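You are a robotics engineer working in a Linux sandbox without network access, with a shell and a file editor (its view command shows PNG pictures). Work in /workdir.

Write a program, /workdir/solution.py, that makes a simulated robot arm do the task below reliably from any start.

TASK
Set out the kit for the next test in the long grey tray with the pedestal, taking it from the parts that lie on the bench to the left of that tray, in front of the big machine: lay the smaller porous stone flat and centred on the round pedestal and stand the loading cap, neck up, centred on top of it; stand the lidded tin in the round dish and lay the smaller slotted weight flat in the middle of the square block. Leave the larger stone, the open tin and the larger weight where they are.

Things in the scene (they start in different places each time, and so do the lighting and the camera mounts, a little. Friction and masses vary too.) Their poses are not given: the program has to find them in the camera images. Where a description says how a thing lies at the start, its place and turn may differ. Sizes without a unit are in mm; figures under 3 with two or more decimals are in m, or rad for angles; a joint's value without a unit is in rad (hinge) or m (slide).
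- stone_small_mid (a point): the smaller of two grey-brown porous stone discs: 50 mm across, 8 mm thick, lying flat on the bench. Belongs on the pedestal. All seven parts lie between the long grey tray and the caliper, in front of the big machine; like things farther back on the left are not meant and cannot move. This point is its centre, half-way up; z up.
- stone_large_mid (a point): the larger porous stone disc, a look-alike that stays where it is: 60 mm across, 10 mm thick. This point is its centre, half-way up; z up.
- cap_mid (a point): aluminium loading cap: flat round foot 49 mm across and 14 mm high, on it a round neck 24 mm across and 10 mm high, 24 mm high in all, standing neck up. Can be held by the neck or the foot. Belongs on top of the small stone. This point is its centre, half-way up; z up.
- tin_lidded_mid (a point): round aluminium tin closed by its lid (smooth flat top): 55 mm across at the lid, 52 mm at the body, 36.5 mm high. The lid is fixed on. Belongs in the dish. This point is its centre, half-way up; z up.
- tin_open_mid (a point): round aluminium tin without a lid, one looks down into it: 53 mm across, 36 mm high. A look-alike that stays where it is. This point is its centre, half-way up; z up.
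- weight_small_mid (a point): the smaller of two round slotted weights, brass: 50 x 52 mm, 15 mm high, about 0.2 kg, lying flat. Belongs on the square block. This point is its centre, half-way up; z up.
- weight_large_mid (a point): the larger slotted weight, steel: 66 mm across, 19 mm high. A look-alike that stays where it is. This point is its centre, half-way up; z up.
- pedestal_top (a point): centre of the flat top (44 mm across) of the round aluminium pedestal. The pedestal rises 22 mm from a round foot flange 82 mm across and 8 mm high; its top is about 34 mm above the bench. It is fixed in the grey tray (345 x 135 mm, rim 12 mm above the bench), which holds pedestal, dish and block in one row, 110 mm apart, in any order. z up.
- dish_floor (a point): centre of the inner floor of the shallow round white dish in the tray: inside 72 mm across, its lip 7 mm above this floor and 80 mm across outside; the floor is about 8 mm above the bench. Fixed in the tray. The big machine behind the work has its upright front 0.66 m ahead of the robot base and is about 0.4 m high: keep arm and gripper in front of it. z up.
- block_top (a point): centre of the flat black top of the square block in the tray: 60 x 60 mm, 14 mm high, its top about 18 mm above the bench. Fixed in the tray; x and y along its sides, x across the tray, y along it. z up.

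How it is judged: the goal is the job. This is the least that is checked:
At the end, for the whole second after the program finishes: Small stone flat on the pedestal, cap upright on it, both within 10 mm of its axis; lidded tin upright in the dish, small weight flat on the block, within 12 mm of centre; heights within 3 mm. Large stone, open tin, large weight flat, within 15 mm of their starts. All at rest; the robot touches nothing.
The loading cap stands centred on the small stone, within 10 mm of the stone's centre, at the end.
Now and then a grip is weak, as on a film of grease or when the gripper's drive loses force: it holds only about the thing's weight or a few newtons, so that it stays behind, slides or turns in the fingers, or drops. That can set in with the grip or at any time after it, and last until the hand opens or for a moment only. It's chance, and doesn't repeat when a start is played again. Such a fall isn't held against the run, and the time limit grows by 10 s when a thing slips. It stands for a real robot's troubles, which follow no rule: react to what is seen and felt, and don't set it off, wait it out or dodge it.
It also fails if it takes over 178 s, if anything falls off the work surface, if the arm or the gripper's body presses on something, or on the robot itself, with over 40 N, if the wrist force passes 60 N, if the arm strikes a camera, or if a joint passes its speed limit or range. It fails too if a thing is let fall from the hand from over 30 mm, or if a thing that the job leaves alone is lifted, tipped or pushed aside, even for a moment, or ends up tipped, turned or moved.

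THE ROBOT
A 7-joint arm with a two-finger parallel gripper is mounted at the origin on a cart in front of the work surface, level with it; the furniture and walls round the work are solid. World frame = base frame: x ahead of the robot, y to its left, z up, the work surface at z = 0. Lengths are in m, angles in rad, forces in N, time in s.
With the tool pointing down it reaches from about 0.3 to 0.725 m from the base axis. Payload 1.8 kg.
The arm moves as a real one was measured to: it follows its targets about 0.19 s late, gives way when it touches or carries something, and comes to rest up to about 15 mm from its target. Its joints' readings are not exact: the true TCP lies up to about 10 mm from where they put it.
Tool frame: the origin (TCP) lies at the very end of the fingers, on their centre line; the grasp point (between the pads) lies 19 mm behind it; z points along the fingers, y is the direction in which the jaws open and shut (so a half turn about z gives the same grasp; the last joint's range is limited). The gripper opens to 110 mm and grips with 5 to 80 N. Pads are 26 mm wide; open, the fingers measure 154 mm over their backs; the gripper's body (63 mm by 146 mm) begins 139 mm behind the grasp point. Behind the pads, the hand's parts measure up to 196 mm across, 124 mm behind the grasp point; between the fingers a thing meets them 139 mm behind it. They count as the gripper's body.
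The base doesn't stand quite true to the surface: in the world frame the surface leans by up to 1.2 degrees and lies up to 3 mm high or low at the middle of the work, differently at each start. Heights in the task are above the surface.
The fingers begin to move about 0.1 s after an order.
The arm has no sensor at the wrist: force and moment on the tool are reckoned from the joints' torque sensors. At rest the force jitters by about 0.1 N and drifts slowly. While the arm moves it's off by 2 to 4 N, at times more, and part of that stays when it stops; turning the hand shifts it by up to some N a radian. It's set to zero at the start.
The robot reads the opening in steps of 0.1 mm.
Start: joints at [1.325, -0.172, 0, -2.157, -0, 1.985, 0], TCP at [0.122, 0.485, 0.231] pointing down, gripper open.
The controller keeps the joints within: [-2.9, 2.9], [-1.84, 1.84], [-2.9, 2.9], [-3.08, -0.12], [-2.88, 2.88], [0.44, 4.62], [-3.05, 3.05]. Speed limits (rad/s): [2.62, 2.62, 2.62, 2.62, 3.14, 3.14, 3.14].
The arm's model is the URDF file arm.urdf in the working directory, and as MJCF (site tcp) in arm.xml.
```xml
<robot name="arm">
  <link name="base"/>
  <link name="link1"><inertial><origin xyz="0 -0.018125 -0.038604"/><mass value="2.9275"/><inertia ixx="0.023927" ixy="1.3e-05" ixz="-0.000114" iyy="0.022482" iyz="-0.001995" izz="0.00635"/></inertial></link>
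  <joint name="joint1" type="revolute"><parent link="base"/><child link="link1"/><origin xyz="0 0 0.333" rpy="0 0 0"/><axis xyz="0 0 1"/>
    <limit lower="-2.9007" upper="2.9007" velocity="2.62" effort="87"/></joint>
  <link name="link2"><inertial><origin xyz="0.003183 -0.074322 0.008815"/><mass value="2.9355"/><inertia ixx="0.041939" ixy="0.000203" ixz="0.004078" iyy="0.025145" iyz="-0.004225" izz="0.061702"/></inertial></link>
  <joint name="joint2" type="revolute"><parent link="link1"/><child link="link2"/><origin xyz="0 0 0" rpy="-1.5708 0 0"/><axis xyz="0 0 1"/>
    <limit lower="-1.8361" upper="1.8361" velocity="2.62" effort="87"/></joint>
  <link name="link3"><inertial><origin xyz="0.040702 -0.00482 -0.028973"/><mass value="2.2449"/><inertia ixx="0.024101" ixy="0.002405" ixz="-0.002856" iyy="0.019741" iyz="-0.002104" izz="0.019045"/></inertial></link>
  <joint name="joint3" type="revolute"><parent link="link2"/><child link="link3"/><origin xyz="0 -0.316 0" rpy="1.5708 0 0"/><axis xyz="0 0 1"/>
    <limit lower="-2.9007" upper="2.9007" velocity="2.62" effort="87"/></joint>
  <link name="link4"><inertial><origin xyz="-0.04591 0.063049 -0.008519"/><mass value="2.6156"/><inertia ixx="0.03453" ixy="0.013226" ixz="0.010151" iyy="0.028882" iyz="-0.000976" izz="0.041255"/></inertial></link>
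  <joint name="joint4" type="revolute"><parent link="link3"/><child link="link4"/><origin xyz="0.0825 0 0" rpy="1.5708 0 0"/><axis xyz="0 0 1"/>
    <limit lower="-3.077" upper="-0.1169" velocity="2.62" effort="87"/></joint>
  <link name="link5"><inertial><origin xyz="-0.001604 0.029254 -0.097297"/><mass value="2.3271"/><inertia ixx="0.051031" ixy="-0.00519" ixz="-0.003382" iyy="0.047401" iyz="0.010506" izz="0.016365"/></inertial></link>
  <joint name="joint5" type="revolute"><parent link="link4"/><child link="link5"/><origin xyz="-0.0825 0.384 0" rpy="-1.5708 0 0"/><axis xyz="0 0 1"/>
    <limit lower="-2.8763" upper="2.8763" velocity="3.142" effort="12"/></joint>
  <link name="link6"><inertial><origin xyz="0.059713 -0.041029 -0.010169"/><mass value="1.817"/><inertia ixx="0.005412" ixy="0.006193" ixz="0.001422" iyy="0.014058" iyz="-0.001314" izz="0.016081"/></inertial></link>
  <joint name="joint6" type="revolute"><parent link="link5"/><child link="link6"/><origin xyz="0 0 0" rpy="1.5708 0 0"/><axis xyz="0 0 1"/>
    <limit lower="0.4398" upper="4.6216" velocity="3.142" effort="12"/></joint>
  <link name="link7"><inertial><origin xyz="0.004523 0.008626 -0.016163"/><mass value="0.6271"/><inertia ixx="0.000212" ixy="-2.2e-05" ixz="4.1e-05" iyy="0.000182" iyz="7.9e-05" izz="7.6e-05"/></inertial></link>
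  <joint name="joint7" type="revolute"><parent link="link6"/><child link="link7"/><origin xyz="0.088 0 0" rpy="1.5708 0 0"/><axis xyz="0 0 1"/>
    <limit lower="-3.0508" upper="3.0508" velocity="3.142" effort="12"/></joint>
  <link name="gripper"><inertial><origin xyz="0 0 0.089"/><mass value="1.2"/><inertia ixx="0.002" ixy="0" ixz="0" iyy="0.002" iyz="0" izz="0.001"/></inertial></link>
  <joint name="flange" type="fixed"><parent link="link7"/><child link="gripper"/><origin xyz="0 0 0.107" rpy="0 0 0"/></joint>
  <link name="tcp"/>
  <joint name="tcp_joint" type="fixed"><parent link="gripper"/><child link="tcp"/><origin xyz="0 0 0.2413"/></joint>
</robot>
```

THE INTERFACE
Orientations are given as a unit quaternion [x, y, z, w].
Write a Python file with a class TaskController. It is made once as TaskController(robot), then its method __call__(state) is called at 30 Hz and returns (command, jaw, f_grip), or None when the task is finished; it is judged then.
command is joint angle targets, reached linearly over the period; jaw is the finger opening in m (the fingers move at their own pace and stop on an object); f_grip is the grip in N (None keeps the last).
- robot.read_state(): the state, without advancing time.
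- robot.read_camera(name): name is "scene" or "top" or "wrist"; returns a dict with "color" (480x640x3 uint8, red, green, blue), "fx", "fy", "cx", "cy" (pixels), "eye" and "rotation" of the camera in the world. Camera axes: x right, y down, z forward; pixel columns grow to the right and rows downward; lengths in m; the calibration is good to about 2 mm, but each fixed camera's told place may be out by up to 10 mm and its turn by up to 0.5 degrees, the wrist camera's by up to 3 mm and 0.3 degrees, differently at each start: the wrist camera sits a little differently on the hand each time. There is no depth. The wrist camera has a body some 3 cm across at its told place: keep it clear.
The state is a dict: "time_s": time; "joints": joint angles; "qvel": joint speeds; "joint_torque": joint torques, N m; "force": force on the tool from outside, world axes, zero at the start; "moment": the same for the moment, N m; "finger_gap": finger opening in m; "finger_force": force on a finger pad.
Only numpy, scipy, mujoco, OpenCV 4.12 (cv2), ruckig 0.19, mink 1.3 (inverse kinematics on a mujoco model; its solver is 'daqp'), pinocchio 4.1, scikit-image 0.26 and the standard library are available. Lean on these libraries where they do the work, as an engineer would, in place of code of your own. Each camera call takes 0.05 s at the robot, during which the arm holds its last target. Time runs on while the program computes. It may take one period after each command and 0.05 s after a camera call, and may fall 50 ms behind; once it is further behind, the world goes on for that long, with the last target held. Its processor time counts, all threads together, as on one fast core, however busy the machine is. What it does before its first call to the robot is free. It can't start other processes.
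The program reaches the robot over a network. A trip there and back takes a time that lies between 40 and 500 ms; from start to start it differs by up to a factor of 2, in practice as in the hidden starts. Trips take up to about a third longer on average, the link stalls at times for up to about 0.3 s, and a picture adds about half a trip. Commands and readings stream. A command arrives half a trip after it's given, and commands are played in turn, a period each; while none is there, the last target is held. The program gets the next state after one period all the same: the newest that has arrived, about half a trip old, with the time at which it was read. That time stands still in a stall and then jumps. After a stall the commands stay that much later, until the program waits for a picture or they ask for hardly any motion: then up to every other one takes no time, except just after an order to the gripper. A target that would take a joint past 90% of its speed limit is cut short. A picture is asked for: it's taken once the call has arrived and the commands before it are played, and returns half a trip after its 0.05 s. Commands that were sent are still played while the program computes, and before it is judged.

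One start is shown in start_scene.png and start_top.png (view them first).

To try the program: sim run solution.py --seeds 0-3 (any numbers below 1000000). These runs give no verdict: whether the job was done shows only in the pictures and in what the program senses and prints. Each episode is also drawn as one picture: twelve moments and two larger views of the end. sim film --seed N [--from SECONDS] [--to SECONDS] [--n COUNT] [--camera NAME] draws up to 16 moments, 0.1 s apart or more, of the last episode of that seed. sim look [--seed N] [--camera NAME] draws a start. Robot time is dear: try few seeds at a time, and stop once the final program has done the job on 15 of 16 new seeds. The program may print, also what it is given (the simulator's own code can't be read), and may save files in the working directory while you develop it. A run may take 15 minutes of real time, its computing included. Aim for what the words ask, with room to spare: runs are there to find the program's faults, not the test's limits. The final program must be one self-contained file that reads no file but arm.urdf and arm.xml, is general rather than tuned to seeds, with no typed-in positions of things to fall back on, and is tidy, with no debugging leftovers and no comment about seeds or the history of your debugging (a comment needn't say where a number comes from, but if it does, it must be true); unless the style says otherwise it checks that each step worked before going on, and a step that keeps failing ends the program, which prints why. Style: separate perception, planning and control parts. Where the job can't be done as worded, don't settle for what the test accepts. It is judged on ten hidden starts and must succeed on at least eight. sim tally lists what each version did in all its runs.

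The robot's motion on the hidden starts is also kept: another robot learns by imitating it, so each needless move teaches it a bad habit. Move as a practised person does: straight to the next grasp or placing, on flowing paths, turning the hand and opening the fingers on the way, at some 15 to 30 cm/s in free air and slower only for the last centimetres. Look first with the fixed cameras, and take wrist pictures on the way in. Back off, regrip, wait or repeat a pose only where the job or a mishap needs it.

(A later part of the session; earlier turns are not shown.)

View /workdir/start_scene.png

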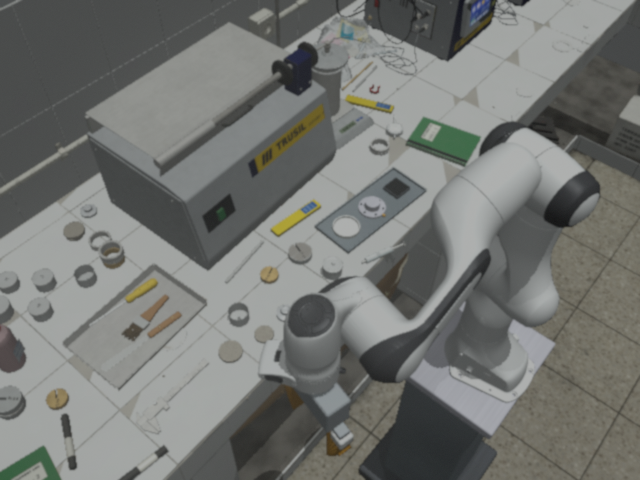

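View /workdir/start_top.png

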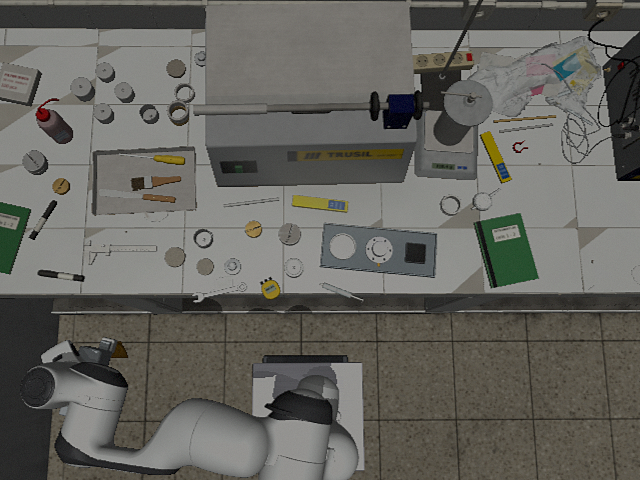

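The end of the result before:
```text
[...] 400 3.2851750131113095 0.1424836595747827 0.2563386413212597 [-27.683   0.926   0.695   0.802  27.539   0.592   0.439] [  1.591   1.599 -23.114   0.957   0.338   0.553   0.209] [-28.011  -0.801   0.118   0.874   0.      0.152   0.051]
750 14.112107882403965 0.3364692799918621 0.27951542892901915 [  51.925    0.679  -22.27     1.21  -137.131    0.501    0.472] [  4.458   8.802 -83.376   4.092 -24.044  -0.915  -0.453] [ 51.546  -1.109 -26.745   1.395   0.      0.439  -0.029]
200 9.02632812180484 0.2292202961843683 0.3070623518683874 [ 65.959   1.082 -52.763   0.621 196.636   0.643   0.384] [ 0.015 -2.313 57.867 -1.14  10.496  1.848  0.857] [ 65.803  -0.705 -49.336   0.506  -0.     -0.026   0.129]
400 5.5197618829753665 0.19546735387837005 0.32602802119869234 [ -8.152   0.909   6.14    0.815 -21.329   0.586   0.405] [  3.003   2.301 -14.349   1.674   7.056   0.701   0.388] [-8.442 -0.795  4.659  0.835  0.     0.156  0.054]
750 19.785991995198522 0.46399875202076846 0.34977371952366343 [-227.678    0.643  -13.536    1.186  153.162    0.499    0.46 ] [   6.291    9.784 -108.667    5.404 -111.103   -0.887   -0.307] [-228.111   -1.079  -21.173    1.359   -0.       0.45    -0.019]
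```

```bash
cd /workdir; cat > dev/c.py <<'E'
import numpy as np,pickle,glob,cv2
fs=sorted(glob.glob('data/p1*'))
a=pickle.load(open(fs[0],'rb'))[1];b=pickle.load(open(fs[1],'rb'))[1]
A=[c['color'][...,::-1] for c in a if c['name']=='wrist'];B=[c['color'][...,::-1] for c in b if c['name']=='wrist']
def z(im,x,y):
    p=im[y-60:y+60,x-60:x+60];p=cv2.resize(p,None,fx=4,fy=4,interpolation=cv2.INTER_NEAREST)
    return np.clip(p*(235/np.percentile(p,98)),0,255).astype('u1')
cv2.imwrite('/tmp/z.png',np.vstack([np.hstack([z(A[4],285,143),z(A[4],420,72),z(A[2],295,152),z(A[4],260,288)]),np.hstack([z(B[7],355,175),z(B[7],490,215),z(B[7],225,170),z(A[2],475,280)])]))
print(A[4][200:206,200:210,1])
E
python dev/c.py
```

View /tmp/z.png

```text
[[88 90 89 88 90 90 92 88 92 90]
 [89 92 91 89 90 90 90 92 90 91]
 [90 91 89 88 88 91 92 91 89 88]
 [90 89 89 89 90 90 90 90 89 93]
 [90 90 89 89 90 90 90 90 89 91]
 [90 90 90 91 92 94 90 91 92 92]]
```

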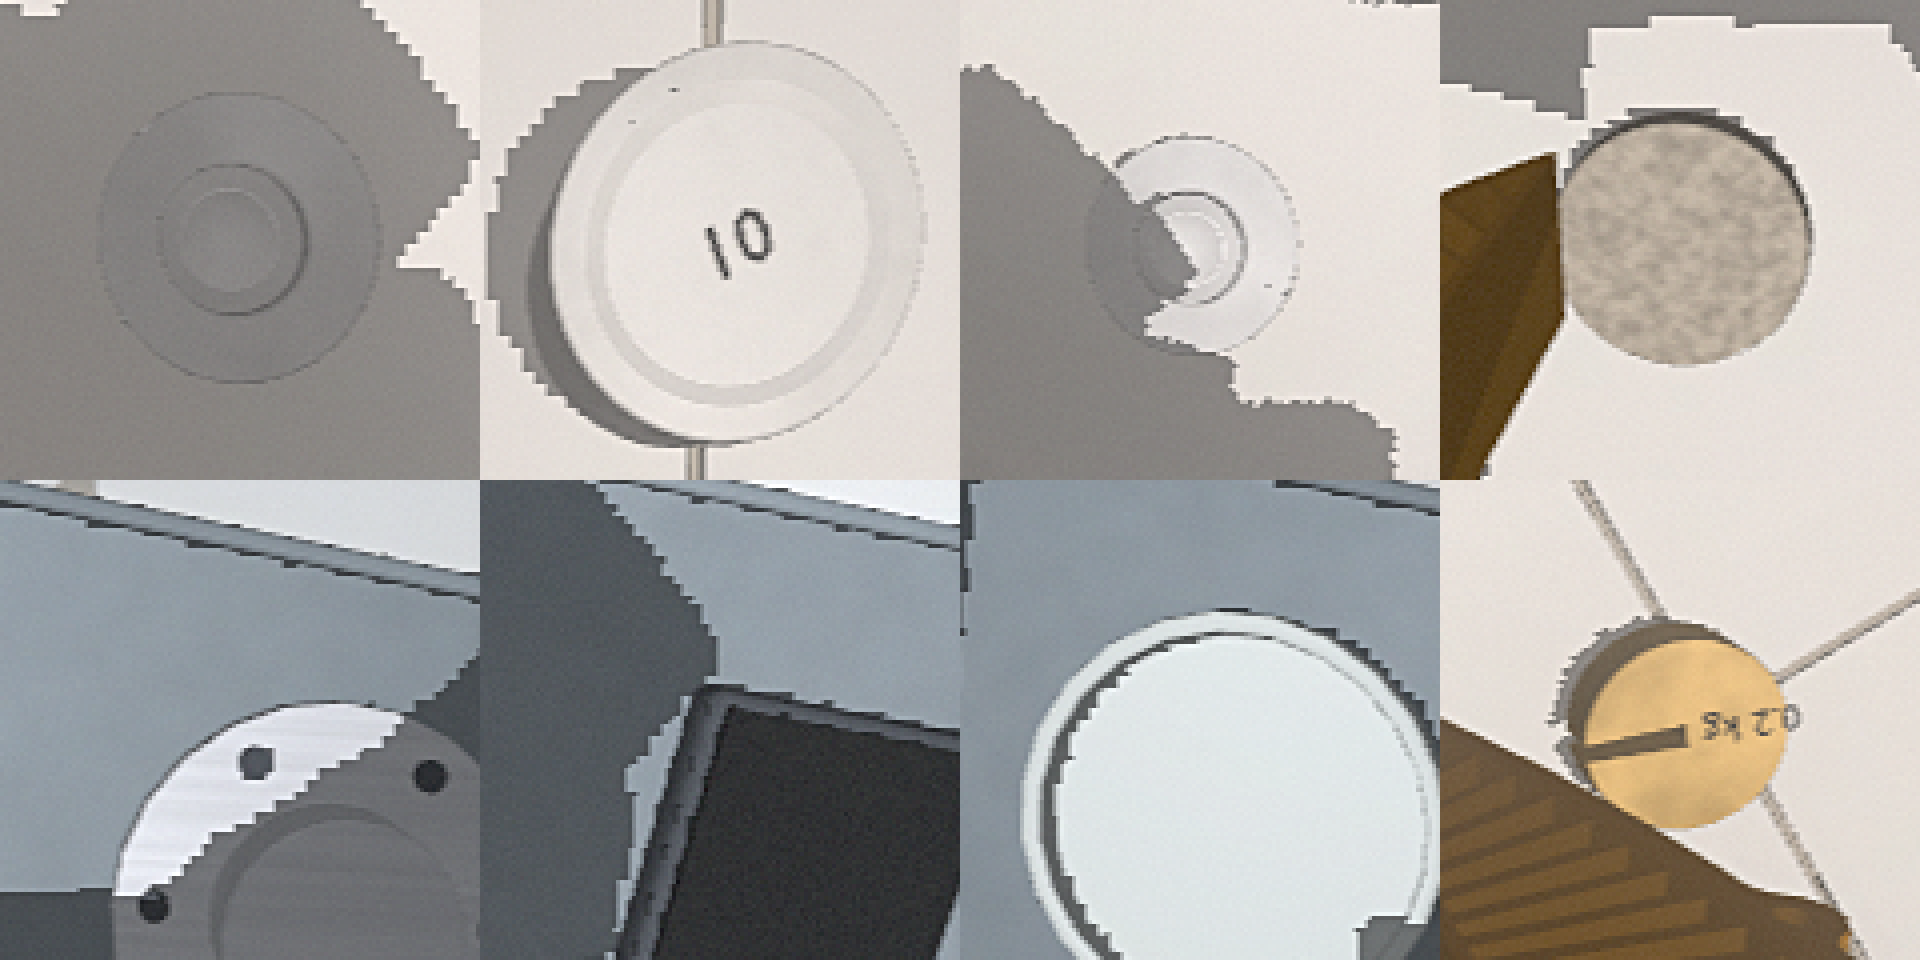

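```bash
cd /workdir; cat > dev/top1.py <<'E'
import numpy as np,pickle,cv2,time
from scipy.spatial.transform import Rotation as Ro
from scipy import ndimage
np.set_printoptions(precision=2,suppress=True,linewidth=220)
T=pickle.load(open('data/tops.pkl','rb'))
RES=.0015
def ortho(c,z,x0,x1,y0,y1):
    Rc=Ro.from_quat(c['rotation']).as_matrix()
    X,Y=np.meshgrid(np.arange(x0,x1,RES),np.arange(y0,y1,RES),indexing='ij');q=(np.stack([X,Y,0*X+z],-1)-c['eye'])@Rc
    return cv2.remap(c['color'],(c['fx']*q[...,0]/q[...,2]+c['cx']).astype('f4'),(c['fy']*q[...,1]/q[...,2]+c['cy']).astype('f4'),cv2.INTER_CUBIC)
def field(im,eps=2.,s=.7):
    f=cv2.GaussianBlur(im.astype('f4'),(0,0),s)
    gx=cv2.Sobel(f,-1,0,1)/8;gy=cv2.Sobel(f,-1,1,0)/8
    a,b,t=[cv2.GaussianBlur(v.mean(2),(0,0),.8) for v in (gx*gx-gy*gy,2*gx*gy,gx*gx+gy*gy)]
    return a/(t+eps**2),b/(t+eps**2)
def ring(F,r):
    n=int(r/RES)+4;X,Y=np.mgrid[-n:n+1,-n:n+1];w=np.exp(-.5*((np.hypot(X,Y)-r/RES)/.6)**2);w/=w.sum();t=2*np.arctan2(Y,X)
    return cv2.filter2D(F[0],-1,w*np.cos(t))+cv2.filter2D(F[1],-1,w*np.sin(t))
radii=np.array([12,20,23,25,27,30,33])*1e-3
out=[];pat=[]
for s,c in T.items():
    im=ortho(c,.02,.33,.68,-.1,.58);F=field(im,1.)
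    R=np.array([ring(F,r) for r in radii]);m=R[3:].max(0)
    pk=np.argwhere((m==ndimage.maximum_filter(m,27))&(m>.3));pk=pk[np.argsort(-m[tuple(pk.T)])][:10]
    print(s,m[tuple(pk.T)])
    P=np.pad(im,((30,30),(30,30),(0,0)))
    row=[P[i:i+60,j:j+60] for i,j in pk];row+=[0*row[0]]*(10-len(row));pat.append(np.hstack(row))
cv2.imwrite('/tmp/z.png',np.hstack([np.vstack(pat[k*26:k*26+26]) for k in range(3)])[...,::-1])
E
python dev/top1.py | head -80
```

View /tmp/z.png

```text
100 [0.86 0.86 0.79 0.74 0.73 0.67 0.66 0.62 0.45 0.45]
101 [0.9  0.86 0.86 0.84 0.76 0.76 0.72 0.69 0.51 0.47]
102 [0.83 0.82 0.79 0.78 0.75 0.74 0.54 0.51 0.48 0.46]
103 [0.87 0.85 0.84 0.83 0.83 0.71 0.7  0.63 0.48 0.44]
104 [0.91 0.88 0.86 0.81 0.76 0.7  0.69 0.59 0.45 0.44]
105 [0.87 0.86 0.85 0.8  0.72 0.68 0.63 0.59 0.46 0.44]
106 [0.89 0.86 0.82 0.8  0.79 0.78 0.76 0.73 0.49 0.44]
107 [0.88 0.85 0.84 0.82 0.79 0.66 0.64 0.56 0.45 0.43]
108 [0.9  0.87 0.85 0.79 0.78 0.76 0.76 0.62 0.52 0.48]
109 [0.86 0.84 0.8  0.78 0.78 0.76 0.75 0.68 0.48 0.45]
110 [0.87 0.83 0.8  0.77 0.76 0.75 0.72 0.6  0.59 0.55]
111 [0.85 0.78 0.77 0.72 0.71 0.71 0.7  0.62 0.53 0.52]
112 [0.89 0.84 0.82 0.82 0.79 0.74 0.73 0.72 0.47 0.47]
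113 [0.87 0.83 0.74 0.73 0.71 0.69 0.64 0.62 0.5  0.42]
114 [0.88 0.85 0.79 0.69 0.67 0.64 0.62 0.59 0.46 0.45]
115 [0.86 0.86 0.85 0.84 0.79 0.67 0.66 0.65 0.46 0.42]
116 [0.88 0.82 0.81 0.81 0.77 0.71 0.68 0.58 0.48 0.45]
117 [0.9  0.84 0.82 0.82 0.75 0.75 0.62 0.59 0.46 0.44]
118 [0.88 0.88 0.88 0.81 0.8  0.78 0.77 0.72 0.48 0.47]
119 [0.91 0.88 0.87 0.83 0.76 0.73 0.66 0.63 0.48 0.48]
120 [0.88 0.86 0.84 0.83 0.79 0.72 0.69 0.6  0.59 0.47]
121 [0.89 0.86 0.82 0.82 0.81 0.69 0.66 0.58 0.49 0.43]
122 [0.89 0.88 0.84 0.83 0.8  0.76 0.74 0.65 0.47 0.46]
123 [0.85 0.85 0.82 0.79 0.79 0.77 0.75 0.73 0.66 0.48]
124 [0.89 0.86 0.85 0.81 0.79 0.76 0.67 0.66 0.51 0.47]
125 [0.88 0.86 0.77 0.76 0.75 0.73 0.71 0.65 0.45 0.45]
126 [0.89 0.89 0.84 0.84 0.78 0.77 0.76 0.61 0.44 0.42]
127 [0.89 0.86 0.81 0.8  0.71 0.7  0.66 0.65 0.45 0.4 ]
128 [0.88 0.84 0.8  0.77 0.76 0.75 0.7  0.67 0.48 0.42]
129 [0.87 0.84 0.82 0.8  0.78 0.77 0.67 0.65 0.53 0.49]
130 [0.9  0.83 0.82 0.79 0.79 0.76 0.74 0.71 0.48 0.47]
131 [0.9  0.87 0.87 0.85 0.73 0.68 0.63 0.6  0.49 0.48]
132 [0.84 0.84 0.81 0.76 0.74 0.74 0.62 0.55 0.46 0.45]
133 [0.9  0.84 0.82 0.82 0.78 0.67 0.64 0.63 0.62 0.54]
134 [0.9  0.85 0.84 0.82 0.75 0.74 0.71 0.63 0.45 0.44]
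135 [0.89 0.83 0.81 0.75 0.75 0.74 0.67 0.66 0.63 0.43]
136 [0.89 0.84 0.82 0.79 0.76 0.7  0.62 0.56 0.48 0.43]
137 [0.88 0.86 0.82 0.78 0.78 0.65 0.62 0.57 0.53 0.49]
138 [0.89 0.85 0.82 0.73 0.71 0.66 0.63 0.57 0.42 0.41]
139 [0.89 0.86 0.84 0.84 0.81 0.8  0.8  0.65 0.48 0.44]
140 [0.85 0.83 0.8  0.77 0.75 0.7  0.69 0.59 0.59 0.56]
141 [0.89 0.81 0.77 0.76 0.74 0.72 0.64 0.6  0.59 0.58]
142 [0.89 0.88 0.87 0.87 0.73 0.66 0.62 0.59 0.52 0.46]
143 [0.84 0.84 0.8  0.79 0.76 0.76 0.69 0.58 0.46 0.43]
144 [0.87 0.8  0.77 0.76 0.75 0.65 0.62 0.59 0.49 0.46]
145 [0.9  0.88 0.82 0.79 0.73 0.65 0.62 0.61 0.46 0.46]
146 [0.9  0.81 0.78 0.75 0.74 0.73 0.72 0.69 0.68 0.43]
147 [0.89 0.84 0.83 0.82 0.77 0.74 0.7  0.69 0.46 0.45]
148 [0.88 0.83 0.82 0.79 0.76 0.74 0.71 0.55 0.49 0.48]
149 [0.86 0.86 0.84 0.84 0.8  0.73 0.69 0.48 0.47 0.46]
150 [0.87 0.81 0.77 0.76 0.71 0.67 0.66 0.6  0.46 0.44]
151 [0.88 0.79 0.73 0.73 0.66 0.65 0.63 0.53 0.52 0.5 ]
152 [0.9  0.85 0.85 0.77 0.74 0.73 0.71 0.69 0.45 0.44]
153 [0.89 0.86 0.83 0.8  0.78 0.76 0.71 0.62 0.44 0.42]
154 [0.85 0.79 0.78 0.75 0.73 0.72 0.65 0.64 0.59 0.57]
155 [0.88 0.87 0.82 0.79 0.69 0.68 0.66 0.61 0.48 0.43]
156 [0.89 0.83 0.82 0.76 0.76 0.69 0.65 0.6  0.6  0.56]
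157 [0.87 0.83 0.81 0.8  0.78 0.78 0.74 0.73 0.49 0.49]
158 [0.89 0.88 0.86 0.76 0.74 0.69 0.64 0.58 0.43 0.43]
159 [0.9  0.89 0.84 0.77 0.74 0.71 0.66 0.61 0.52 0.47]
160 [0.91 0.87 0.83 0.8  0.71 0.67 0.61 0.59 0.56 0.48]
161 [0.9  0.88 0.87 0.82 0.76 0.75 0.73 0.73 0.5  0.48]
162 [0.86 0.83 0.8  0.76 0.75 0.75 0.69 0.61 0.59 0.59]
163 [0.87 0.8  0.78 0.78 0.74 0.73 0.72 0.59 0.59 0.46]
164 [0.86 0.85 0.84 0.81 0.81 0.75 0.74 0.73 0.48 0.43]
165 [0.89 0.88 0.86 0.76 0.74 0.7  0.68 0.65 0.5  0.48]
166 [0.88 0.8  0.79 0.75 0.74 0.74 0.68 0.66 0.49 0.46]
167 [0.87 0.82 0.82 0.76 0.73 0.71 0.63 0.6  0.48 0.45]
168 [0.89 0.83 0.81 0.74 0.74 0.74 0.7  0.67 0.6  0.54]
169 [0.89 0.86 0.85 0.84 0.65 0.61 0.59 0.55 0.43 0.43]
170 [0.87 0.87 0.86 0.79 0.76 0.75 0.71 0.66 0.46 0.44]
171 [0.9  0.87 0.84 0.82 0.75 0.72 0.64 0.64 0.45 0.45]
172 [0.9  0.88 0.86 0.85 0.8  0.77 0.76 0.69 0.48 0.47]
173 [0.9  0.89 0.76 0.76 0.75 0.74 0.72 0.62 0.49 0.44]
174 [0.87 0.86 0.85 0.79 0.77 0.77 0.73 0.64 0.47 0.41]
175 [0.86 0.86 0.86 0.85 0.77 0.76 0.69 0.68 0.53 0.42]
176 [0.89 0.85 0.8  0.74 0.73 0.69 0.69 0.68 0.54 0.47]
177 [0.88 0.82 0.82 0.77 0.72 0.72 0.71 0.69 0.57 0.49]
178 [0.88 0.87 0.84 0.8  0.73 0.73 0.69 0.69 0.46 0.46]
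179 [0.89 0.88 0.85 0.78 0.74 0.73 0.7  0.63 0.5  0.47]
```

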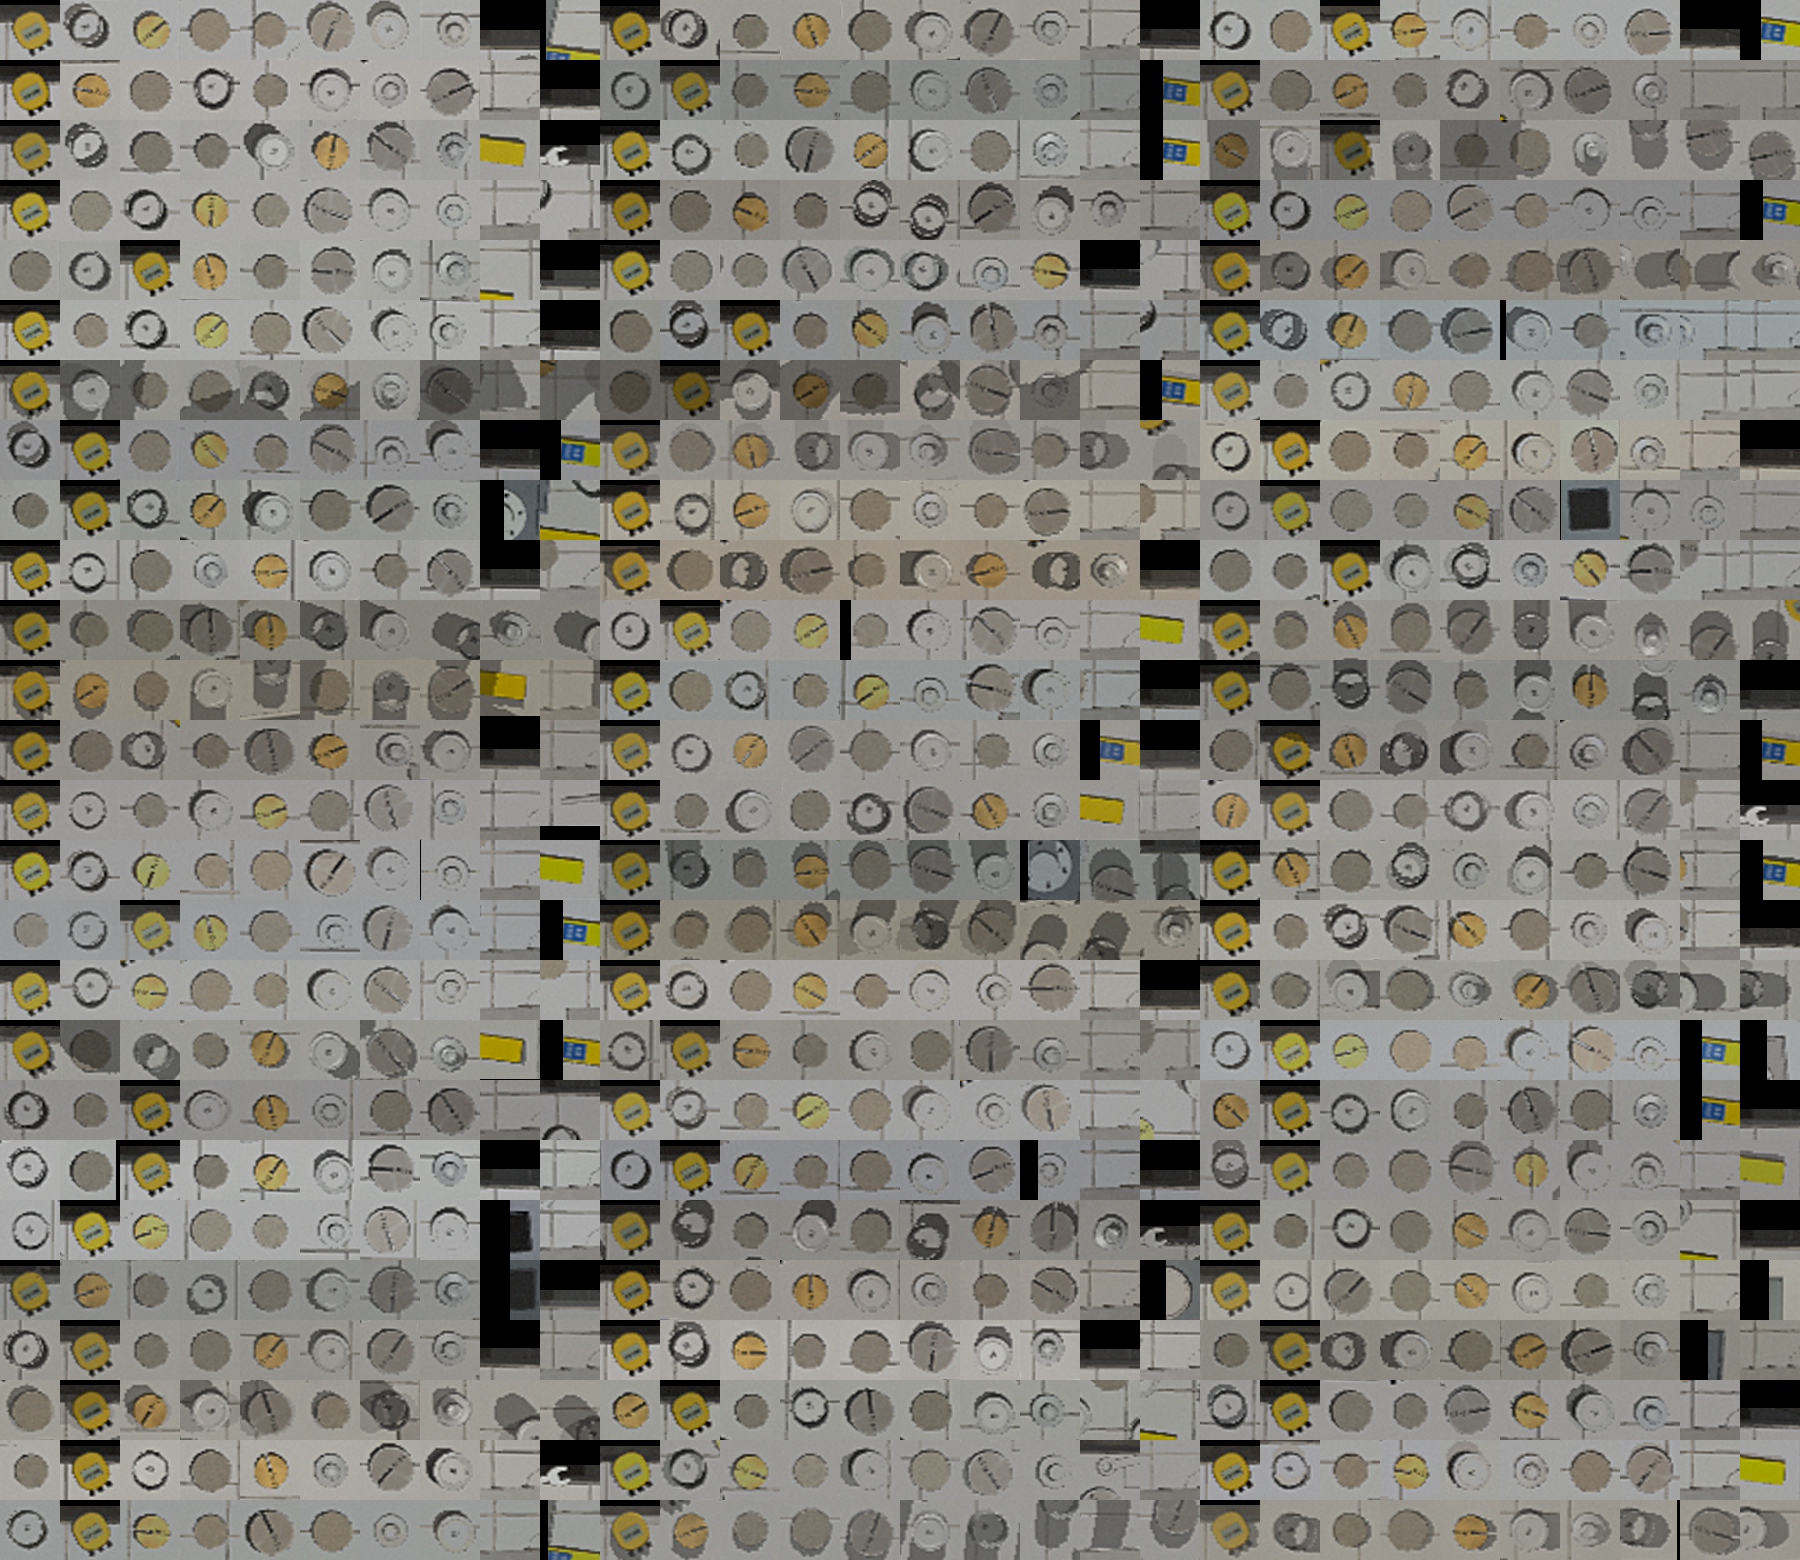

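```bash
cd /workdir; cat > dev/top2.py <<'E'
import numpy as np,pickle,cv2,time,itertools,sys
exec(open('dev/top1.py').read().split('radii=')[0])
def band(f,r0,r1):
    n=int(r1/RES)+1;X,Y=np.mgrid[-n:n+1,-n:n+1];r=np.hypot(X,Y)*RES;w=((r>=r0)&(r<=r1)).astype('f4')
    return cv2.filter2D(f,-1,w/w.sum())
def feats(im):
    F=field(im,1.);L=np.log(im.astype('f4')+4)
    warm=L[...,0]-L[...,2];warm-=np.median(warm);lum=L.mean(2);lum-=np.percentile(lum,70)
    g=cv2.GaussianBlur(lum,(0,0),.7);e=np.minimum(np.hypot(cv2.Sobel(g,-1,0,1),cv2.Sobel(g,-1,1,0))/8,.05)/.05
    f={'r%d'%r:ring(F,r*1e-3) for r in (12,21,25,27,30,33)}
    f.update(warm=band(warm,0,.021),warmc=band(warm,0,.008),w28=band(warm,.026,.029),lum=band(lum,.008,.022),lum2=band(lum,.019,.025),tex=band(e,0,.018),tex2=band(e,.009,.019),dot=band(lum,.007,.011)-band(lum,0,.004),out=band(lum,.036,.046))
    return f
def scores(f):
    def near(v,m,s): return -np.minimum(((v-m)/s)**2,9)*.03
    alu=near(f['warm'],-.01,.03)
    stone=near(f['warm'],.15,.04)+near(f['tex'],.12,.12)
    return dict(weight_small=f['r25']+near(f['warm'],.85,.2)+near(f['warmc'],.8,.25),
      stone_small=f['r25']+stone,stone_large=f['r30']+stone,
      weight_large=f['r33']+near(f['warm'],.08,.04)+near(f['tex'],.5,.15),
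      cap=.5*(f['r25']+f['r12'])+alu+.15,
      tin_lidded=f['r27']+alu+near(f['lum'],0,.15)+near(f['tex2'],.2,.15)+near(np.minimum(f['dot'],.1),.1,.05),
      tin_open=f['r27']+alu+near(f['lum2'],-.4,.25)+near(np.minimum(f['dot'],.1),.1,.05)+near(f['tex2'],.6,.3))
pat=[];D={}
for s,c in T.items():
    im=ortho(c,.02,.33,.68,-.1,.58);f=feats(im);S=scores(f)
    C=[];V=[]
    for k,m in S.items():
        pk=np.argwhere((m==ndimage.maximum_filter(m,27)));pk=pk[np.argsort(-m[tuple(pk.T)])][:4];C.append(pk);V.append(m[tuple(pk.T)])
    C=np.array(C);V=np.array(V);I=np.array(list(itertools.product(range(4),repeat=7)));P=C[np.arange(7),I];tot=V[np.arange(7),I].sum(1)
    for a,b in itertools.combinations(range(7),2): tot-=9*(np.linalg.norm(P[:,a]-P[:,b],axis=1)*RES<.055)
    b=np.argmax(tot);pk=P[b]
    marg=[tot[b]-tot[I[:,k]!=I[b,k]].max() for k in range(7)]
    if min(marg[:2]+marg[4:6])<.2: print(s,V[np.arange(7),I[b]],np.array(marg))
    for k,p in zip(S,pk): D.setdefault(k,[]).append([v[tuple(p)] for v in f.values()]+[.33+p[0]*RES,-.1+p[1]*RES])
    Pd=np.pad(im,((30,30),(30,30),(0,0)))
    pat.append(np.hstack([Pd[i:i+60,j:j+60] for i,j in pk]+[np.zeros((60,20,3),'u1')]))
print(list(f))
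for k,v in D.items(): print(k);print(np.percentile(v,[0,5,50,95,100],axis=0))
cv2.imwrite('/tmp/z.png',np.hstack([np.vstack(pat[k*20:k*20+20]) for k in range(4)])[...,::-1])
E
python dev/top2.py
```

View /tmp/z.png

```text
100 [0.63 0.72 0.72 0.65 0.68 0.6  0.79] [0.05 0.36 0.36 0.4  0.13 0.21 0.17]
101 [0.72 0.71 0.78 0.68 0.82 0.68 0.82] [0.01 0.35 0.36 0.39 0.26 0.14 0.14]
102 [0.59 0.72 0.72 0.5  0.64 0.54 0.72] [0.01 0.3  0.3  0.22 0.07 0.07 0.15]
103 [0.7  0.74 0.72 0.69 0.76 0.64 0.78] [0.   0.2  0.2  0.24 0.13 0.16 0.13]
104 [0.68 0.71 0.81 0.69 0.79 0.79 0.53] [0.07 0.43 0.43 0.35 0.04 0.04 0.04]
105 [0.69 0.79 0.71 0.68 0.73 0.53 0.82] [0.07 0.17 0.17 0.41 0.17 0.1  0.1 ]
106 [0.72 0.6  0.56 0.71 0.74 0.85 0.78] [0.04 0.18 0.18 0.22 0.19 0.48 0.32]
107 [0.69 0.72 0.74 0.65 0.72 0.51 0.82] [0.01 0.25 0.25 0.29 0.16 0.12 0.19]
108 [0.71 0.8  0.72 0.74 0.72 0.7  0.72] [0.01 0.18 0.18 0.47 0.12 0.03 0.03]
109 [0.68 0.69 0.75 0.67 0.84 0.63 0.78] [0.02 0.38 0.46 0.31 0.11 0.01 0.01]
110 [0.69 0.76 0.69 0.76 0.67 0.67 0.73] [0.02 0.33 0.33 0.54 0.13 0.3  0.27]
111 [0.68 0.71 0.58 0.6  0.61 0.64 0.64] [0.02 0.13 0.13 0.25 0.04 0.2  0.02]
112 [0.69 0.72 0.76 0.77 0.79 0.71 0.81] [0.01 0.32 0.32 0.5  0.24 0.27 0.24]
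113 [0.64 0.68 0.61 0.62 0.7  0.8  0.62] [0.13 0.37 0.37 0.34 0.15 0.   0.  ]
114 [0.71 0.63 0.61 0.62 0.71 0.56 0.83] [0.19 0.06 0.06 0.39 0.22 0.19 0.19]
115 [0.63 0.74 0.75 0.65 0.74 0.57 0.79] [0.09 0.23 0.23 0.4  0.13 0.09 0.09]
116 [0.67 0.69 0.73 0.67 0.69 0.64 0.78] [0.08 0.22 0.22 0.37 0.16 0.14 0.14]
117 [0.71 0.72 0.71 0.61 0.7  0.69 0.81] [0.04 0.15 0.15 0.2  0.15 0.24 0.24]
118 [0.71 0.79 0.71 0.71 0.89 0.76 0.83] [0.01 0.32 0.32 0.46 0.34 0.21 0.21]
119 [0.65 0.75 0.81 0.64 0.75 0.68 0.89] [0.02 0.35 0.35 0.42 0.22 0.08 0.08]
120 [0.66 0.68 0.75 0.69 0.78 0.82 0.56] [0.09 0.22 0.22 0.14 0.18 0.02 0.02]
121 [0.68 0.71 0.71 0.64 0.67 0.68 0.81] [0.05 0.19 0.19 0.29 0.11 0.21 0.17]
122 [0.62 0.75 0.73 0.73 0.72 0.73 0.81] [0.01 0.29 0.29 0.51 0.15 0.15 0.15]
123 [0.75 0.67 0.78 0.77 0.76 0.71 0.69] [0.11 0.24 0.24 0.6  0.22 0.33 0.26]
124 [0.67 0.81 0.74 0.66 0.73 0.56 0.79] [0.01 0.23 0.23 0.18 0.03 0.   0.  ]
125 [0.67 0.67 0.69 0.68 0.78 0.61 0.86] [0.08 0.23 0.23 0.39 0.19 0.06 0.06]
126 [0.72 0.75 0.75 0.75 0.78 0.61 0.83] [0.01 0.15 0.15 0.37 0.23 0.25 0.23]
127 [0.66 0.72 0.67 0.65 0.76 0.64 0.83] [0.02 0.37 0.37 0.24 0.19 0.04 0.04]
128 [0.68 0.62 0.65 0.75 0.65 0.71 0.84] [0.08 0.14 0.14 0.49 0.15 0.15 0.15]
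129 [0.71 0.69 0.71 0.66 0.65 0.51 0.75] [0.06 0.19 0.19 0.3  0.08 0.14 0.15]
130 [0.7  0.65 0.63 0.74 0.79 0.76 0.74] [0.14 0.15 0.15 0.38 0.15 0.31 0.15]
131 [0.7  0.77 0.81 0.62 0.7  0.52 0.71] [0.05 0.22 0.22 0.36 0.16 0.16 0.18]
132 [0.7  0.63 0.77 0.61 0.62 0.78 0.71] [0.07 0.33 0.36 0.38 0.04 0.28 0.14]
133 [0.67 0.55 0.68 0.63 0.74 0.72 0.8 ] [0.02 0.19 0.25 0.29 0.19 0.29 0.23]
134 [0.71 0.65 0.67 0.62 0.81 0.76 0.84] [0.03 0.31 0.33 0.39 0.23 0.25 0.23]
135 [0.63 0.69 0.77 0.73 0.62 0.67 0.81] [0.07 0.32 0.32 0.63 0.09 0.27 0.19]
136 [0.62 0.68 0.7  0.62 0.71 0.62 0.84] [0.1  0.25 0.25 0.31 0.18 0.09 0.09]
137 [0.73 0.65 0.77 0.58 0.74 0.49 0.81] [0.11 0.23 0.23 0.26 0.21 0.1  0.11]
138 [0.6  0.53 0.64 0.7  0.7  0.58 0.82] [0.02 0.2  0.26 0.36 0.07 0.02 0.02]
139 [0.68 0.74 0.7  0.78 0.79 0.77 0.77] [0.01 0.24 0.24 0.45 0.22 0.24 0.24]
140 [0.69 0.71 0.71 0.69 0.56 0.62 0.77] [0.02 0.24 0.24 0.16 0.14 0.14 0.21]
141 [0.69 0.74 0.72 0.62 0.67 0.63 0.68] [0.01 0.24 0.24 0.33 0.17 0.28 0.22]
142 [0.7  0.67 0.79 0.58 0.75 0.62 0.86] [0.   0.29 0.29 0.17 0.18 0.13 0.13]
143 [0.64 0.71 0.66 0.67 0.73 0.64 0.81] [0.05 0.36 0.36 0.46 0.21 0.12 0.12]
144 [0.66 0.68 0.68 0.57 0.75 0.61 0.74] [0.13 0.19 0.19 0.36 0.2  0.24 0.24]
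145 [0.7  0.73 0.64 0.6  0.67 0.61 0.83] [0.01 0.37 0.37 0.22 0.15 0.04 0.04]
146 [0.63 0.67 0.69 0.67 0.73 0.59 0.73] [0.03 0.14 0.14 0.41 0.21 0.31 0.27]
147 [0.72 0.67 0.74 0.68 0.81 0.65 0.8 ] [0.03 0.32 0.41 0.34 0.25 0.15 0.15]
148 [0.72 0.74 0.73 0.73 0.69 0.61 0.76] [0.02 0.19 0.19 0.43 0.12 0.16 0.12]
149 [0.66 0.76 0.68 0.78 0.79 0.78 0.57] [0.03 0.18 0.18 0.45 0.03 0.03 0.03]
150 [0.68 0.63 0.62 0.65 0.68 0.68 0.79] [0.1  0.06 0.06 0.41 0.15 0.29 0.17]
151 [0.6  0.61 0.65 0.63 0.59 0.57 0.57] [0.   0.17 0.17 0.29 0.01 0.1  0.06]
152 [0.72 0.68 0.74 0.68 0.81 0.68 0.85] [0.02 0.41 0.41 0.45 0.26 0.1  0.1 ]
153 [0.66 0.65 0.74 0.69 0.77 0.69 0.72] [0.03 0.28 0.28 0.26 0.21 0.17 0.17]
154 [0.72 0.69 0.6  0.55 0.7  0.73 0.65] [0.13 0.4  0.36 0.07 0.11 0.23 0.11]
155 [0.7  0.62 0.64 0.68 0.67 0.59 0.83] [0.09 0.24 0.24 0.35 0.11 0.05 0.05]
156 [0.73 0.56 0.59 0.64 0.56 0.67 0.75] [0.06 0.03 0.03 0.16 0.   0.13 0.08]
157 [0.75 0.68 0.75 0.77 0.76 0.72 0.79] [0.07 0.35 0.39 0.52 0.23 0.3  0.19]
158 [0.61 0.76 0.63 0.62 0.72 0.63 0.82] [0.03 0.2  0.2  0.31 0.2  0.1  0.1 ]
159 [0.72 0.69 0.76 0.65 0.74 0.62 0.82] [0.07 0.24 0.24 0.38 0.12 0.   0.  ]
160 [0.58 0.61 0.65 0.61 0.7  0.54 0.83] [0.08 0.25 0.25 0.18 0.13 0.09 0.09]
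161 [0.68 0.77 0.81 0.71 0.82 0.68 0.73] [0.08 0.23 0.23 0.47 0.21 0.22 0.21]
162 [0.69 0.74 0.72 0.74 0.62 0.61 0.72] [0.04 0.19 0.19 0.22 0.06 0.19 0.19]
163 [0.68 0.68 0.77 0.76 0.68 0.68 0.75] [0.02 0.29 0.29 0.62 0.12 0.33 0.3 ]
164 [0.74 0.68 0.71 0.71 0.75 0.74 0.79] [0.08 0.25 0.25 0.36 0.2  0.42 0.22]
165 [0.69 0.7  0.76 0.63 0.68 0.61 0.72] [0.1  0.36 0.43 0.28 0.11 0.1  0.1 ]
166 [0.74 0.6  0.76 0.65 0.78 0.68 0.74] [0.05 0.26 0.28 0.41 0.15 0.31 0.15]
167 [0.72 0.76 0.7  0.75 0.73 0.47 0.79] [0.06 0.12 0.12 0.52 0.21 0.15 0.3 ]
168 [0.71 0.66 0.7  0.69 0.79 0.74 0.6 ] [0.03 0.   0.   0.37 0.27 0.31 0.14]
169 [0.7  0.47 0.64 0.46 0.59 0.57 0.8 ] [0.18 0.12 0.28 0.1  0.03 0.03 0.03]
170 [0.74 0.63 0.65 0.73 0.7  0.74 0.85] [0.06 0.16 0.16 0.42 0.11 0.1  0.1 ]
171 [0.64 0.74 0.74 0.75 0.72 0.59 0.8 ] [0.11 0.17 0.17 0.6  0.17 0.26 0.29]
172 [0.66 0.79 0.76 0.75 0.77 0.66 0.82] [0.01 0.3  0.3  0.57 0.17 0.09 0.09]
173 [0.6  0.61 0.71 0.74 0.71 0.89 0.67] [0.   0.24 0.24 0.39 0.14 0.07 0.07]
174 [0.66 0.75 0.7  0.71 0.72 0.71 0.82] [0.05 0.25 0.25 0.44 0.16 0.27 0.27]
175 [0.66 0.72 0.76 0.74 0.75 0.6  0.84] [0.   0.3  0.3  0.46 0.16 0.21 0.16]
176 [0.74 0.73 0.64 0.66 0.78 0.64 0.79] [0.14 0.26 0.26 0.28 0.23 0.05 0.05]
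177 [0.65 0.7  0.62 0.54 0.7  0.65 0.82] [0.16 0.18 0.18 0.18 0.16 0.29 0.14]
178 [0.67 0.81 0.79 0.72 0.74 0.68 0.61] [0.01 0.34 0.34 0.41 0.01 0.03 0.01]
179 [0.76 0.7  0.75 0.69 0.71 0.65 0.72] [0.06 0.23 0.23 0.33 0.15 0.13 0.13]
['r12', 'r21', 'r25', 'r27', 'r30', 'r33', 'warm', 'warmc', 'w28', 'lum', 'lum2', 'tex', 'tex2', 'dot', 'out']
weight_small
[[-0.2   0.33  0.7   0.55  0.36  0.09  0.5   0.16 -0.02 -0.77 -0.87  0.51  0.44 -0.25 -0.85  0.36 -0.04]
 [-0.15  0.43  0.72  0.67  0.44  0.13  0.53  0.18 -0.   -0.52 -0.71  0.55  0.46 -0.23 -0.73  0.36  0.02]
 [-0.03  0.66  0.8   0.79  0.58  0.26  0.63  0.47  0.43 -0.37 -0.44  0.61  0.55 -0.07 -0.39  0.37  0.11]
 [ 0.07  0.78  0.85  0.85  0.78  0.56  0.79  0.57  0.7  -0.26 -0.3   0.72  0.69  0.37  0.    0.57  0.38]
 [ 0.14  0.81  0.86  0.86  0.82  0.6   0.82  0.64  0.72 -0.22 -0.26  0.73  0.71  0.51  0.01  0.58  0.49]]
stone_small
[[-0.18  0.24  0.59  0.55  0.42 -0.01  0.09  0.09 -0.02 -0.73 -0.78  0.17  0.19 -0.02 -0.37  0.4  -0.07]
 [-0.13  0.33  0.64  0.62  0.46  0.18  0.1   0.1  -0.01 -0.37 -0.45  0.19  0.22 -0.01 -0.05  0.42 -0.04]
 [-0.05  0.51  0.74  0.76  0.64  0.35  0.12  0.12  0.   -0.31 -0.36  0.22  0.25 -0.   -0.01  0.47  0.2 ]
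 [ 0.06  0.64  0.82  0.88  0.79  0.5   0.19  0.19  0.03 -0.19 -0.23  0.25  0.29  0.01  0.01  0.56  0.39]
 [ 0.08  0.65  0.86  0.9   0.84  0.64  0.24  0.24  0.04 -0.18 -0.17  0.35  0.42  0.01  0.03  0.58  0.48]]
stone_large
[[-0.24 -0.03  0.25  0.42  0.63  0.49  0.09  0.09  0.06 -0.78 -0.73  0.15  0.16 -0.07 -0.4   0.41 -0.06]
 [-0.19  0.07  0.31  0.46  0.65  0.61  0.1   0.1   0.09 -0.36 -0.38  0.17  0.17 -0.02 -0.17  0.41  0.01]
 [-0.09  0.15  0.46  0.59  0.75  0.75  0.12  0.12  0.11 -0.3  -0.3   0.2   0.2  -0.01 -0.01  0.47  0.17]
 [ 0.03  0.27  0.56  0.71  0.83  0.87  0.18  0.18  0.17 -0.19 -0.19  0.25  0.28  0.    0.01  0.57  0.5 ]
 [ 0.15  0.31  0.61  0.73  0.85  0.9   0.23  0.23  0.22 -0.16 -0.15  0.4   0.41  0.01  0.02  0.59  0.54]]
weight_large
[[-0.32 -0.25 -0.05  0.05  0.36  0.51  0.03  0.01  0.03 -0.76 -0.76  0.45  0.34 -0.12 -0.46  0.4   0.  ]
 [-0.27 -0.23 -0.02  0.16  0.39  0.59  0.04  0.03  0.04 -0.39 -0.38  0.48  0.39 -0.09 -0.17  0.41  0.02]
 [-0.16 -0.13  0.11  0.27  0.53  0.69  0.06  0.05  0.06 -0.33 -0.31  0.53  0.43  0.21 -0.07  0.48  0.28]
 [ 0.01  0.02  0.18  0.35  0.64  0.79  0.11  0.1   0.12 -0.19 -0.17  0.56  0.47  0.55 -0.01  0.57  0.44]
 [ 0.04  0.07  0.29  0.45  0.69  0.8   0.16  0.13  0.16 -0.1  -0.09  0.59  0.5   0.78  0.02  0.58  0.53]]
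cap
[[ 0.42  0.24  0.23  0.13  0.08  0.04 -0.04 -0.04 -0.02 -0.49 -0.45  0.42  0.39 -0.48 -0.26  0.38 -0.08]
 [ 0.46  0.29  0.41  0.4   0.22  0.08 -0.03 -0.03 -0.01 -0.22 -0.19  0.64  0.64 -0.39 -0.06  0.41 -0.03]
 [ 0.61  0.52  0.57  0.53  0.42  0.3  -0.03 -0.03 -0.01 -0.12 -0.1   0.76  0.76 -0.19 -0.01  0.47  0.16]
 [ 0.71  0.68  0.7   0.69  0.58  0.47  0.02  0.02  0.01 -0.07 -0.04  0.86  0.84  0.02  0.01  0.58  0.43]
 [ 0.74  0.77  0.75  0.73  0.65  0.57  0.03  0.03  0.01  0.05 -0.03  0.89  0.88  0.22  0.02  0.59  0.48]]
tin_lidded
[[ 0.17  0.25  0.44  0.49  0.27  0.24 -0.03 -0.02 -0.02 -0.13 -0.55  0.26  0.16  0.07 -0.44  0.41 -0.06]
 [ 0.2   0.36  0.53  0.54  0.44  0.31 -0.01 -0.02 -0.01 -0.04 -0.3   0.29  0.19  0.09 -0.16  0.41 -0.01]
 [ 0.35  0.61  0.69  0.68  0.54  0.5  -0.01 -0.01 -0.   -0.01 -0.04  0.37  0.3   0.19 -0.04  0.47  0.22]
 [ 0.49  0.76  0.83  0.82  0.78  0.68  0.    0.    0.03  0.03  0.01  0.45  0.4   0.42  0.    0.57  0.46]
 [ 0.55  0.85  0.87  0.89  0.81  0.79  0.    0.01  0.05  0.06  0.03  0.52  0.47  0.64  0.02  0.59  0.53]]
tin_open
[[-0.28  0.16  0.48  0.6   0.5   0.28 -0.04 -0.03 -0.02 -0.62 -0.68  0.34  0.25  0.04 -0.21  0.4  -0.  ]
 [-0.07  0.34  0.61  0.69  0.56  0.34 -0.01 -0.02 -0.01 -0.42 -0.59  0.37  0.32  0.06 -0.13  0.42  0.01]
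 [ 0.39  0.63  0.79  0.81  0.71  0.52 -0.01 -0.01 -0.   -0.15 -0.41  0.52  0.49  0.15 -0.04  0.45  0.18]
 [ 0.52  0.78  0.86  0.87  0.83  0.67  0.01  0.01  0.04 -0.01 -0.24  0.66  0.66  0.49  0.01  0.57  0.4 ]
 [ 0.58  0.84  0.87  0.91  0.87  0.76  0.63  0.56  0.05  0.02 -0.08  0.74  0.73  0.65  0.02  0.6   0.51]]
```

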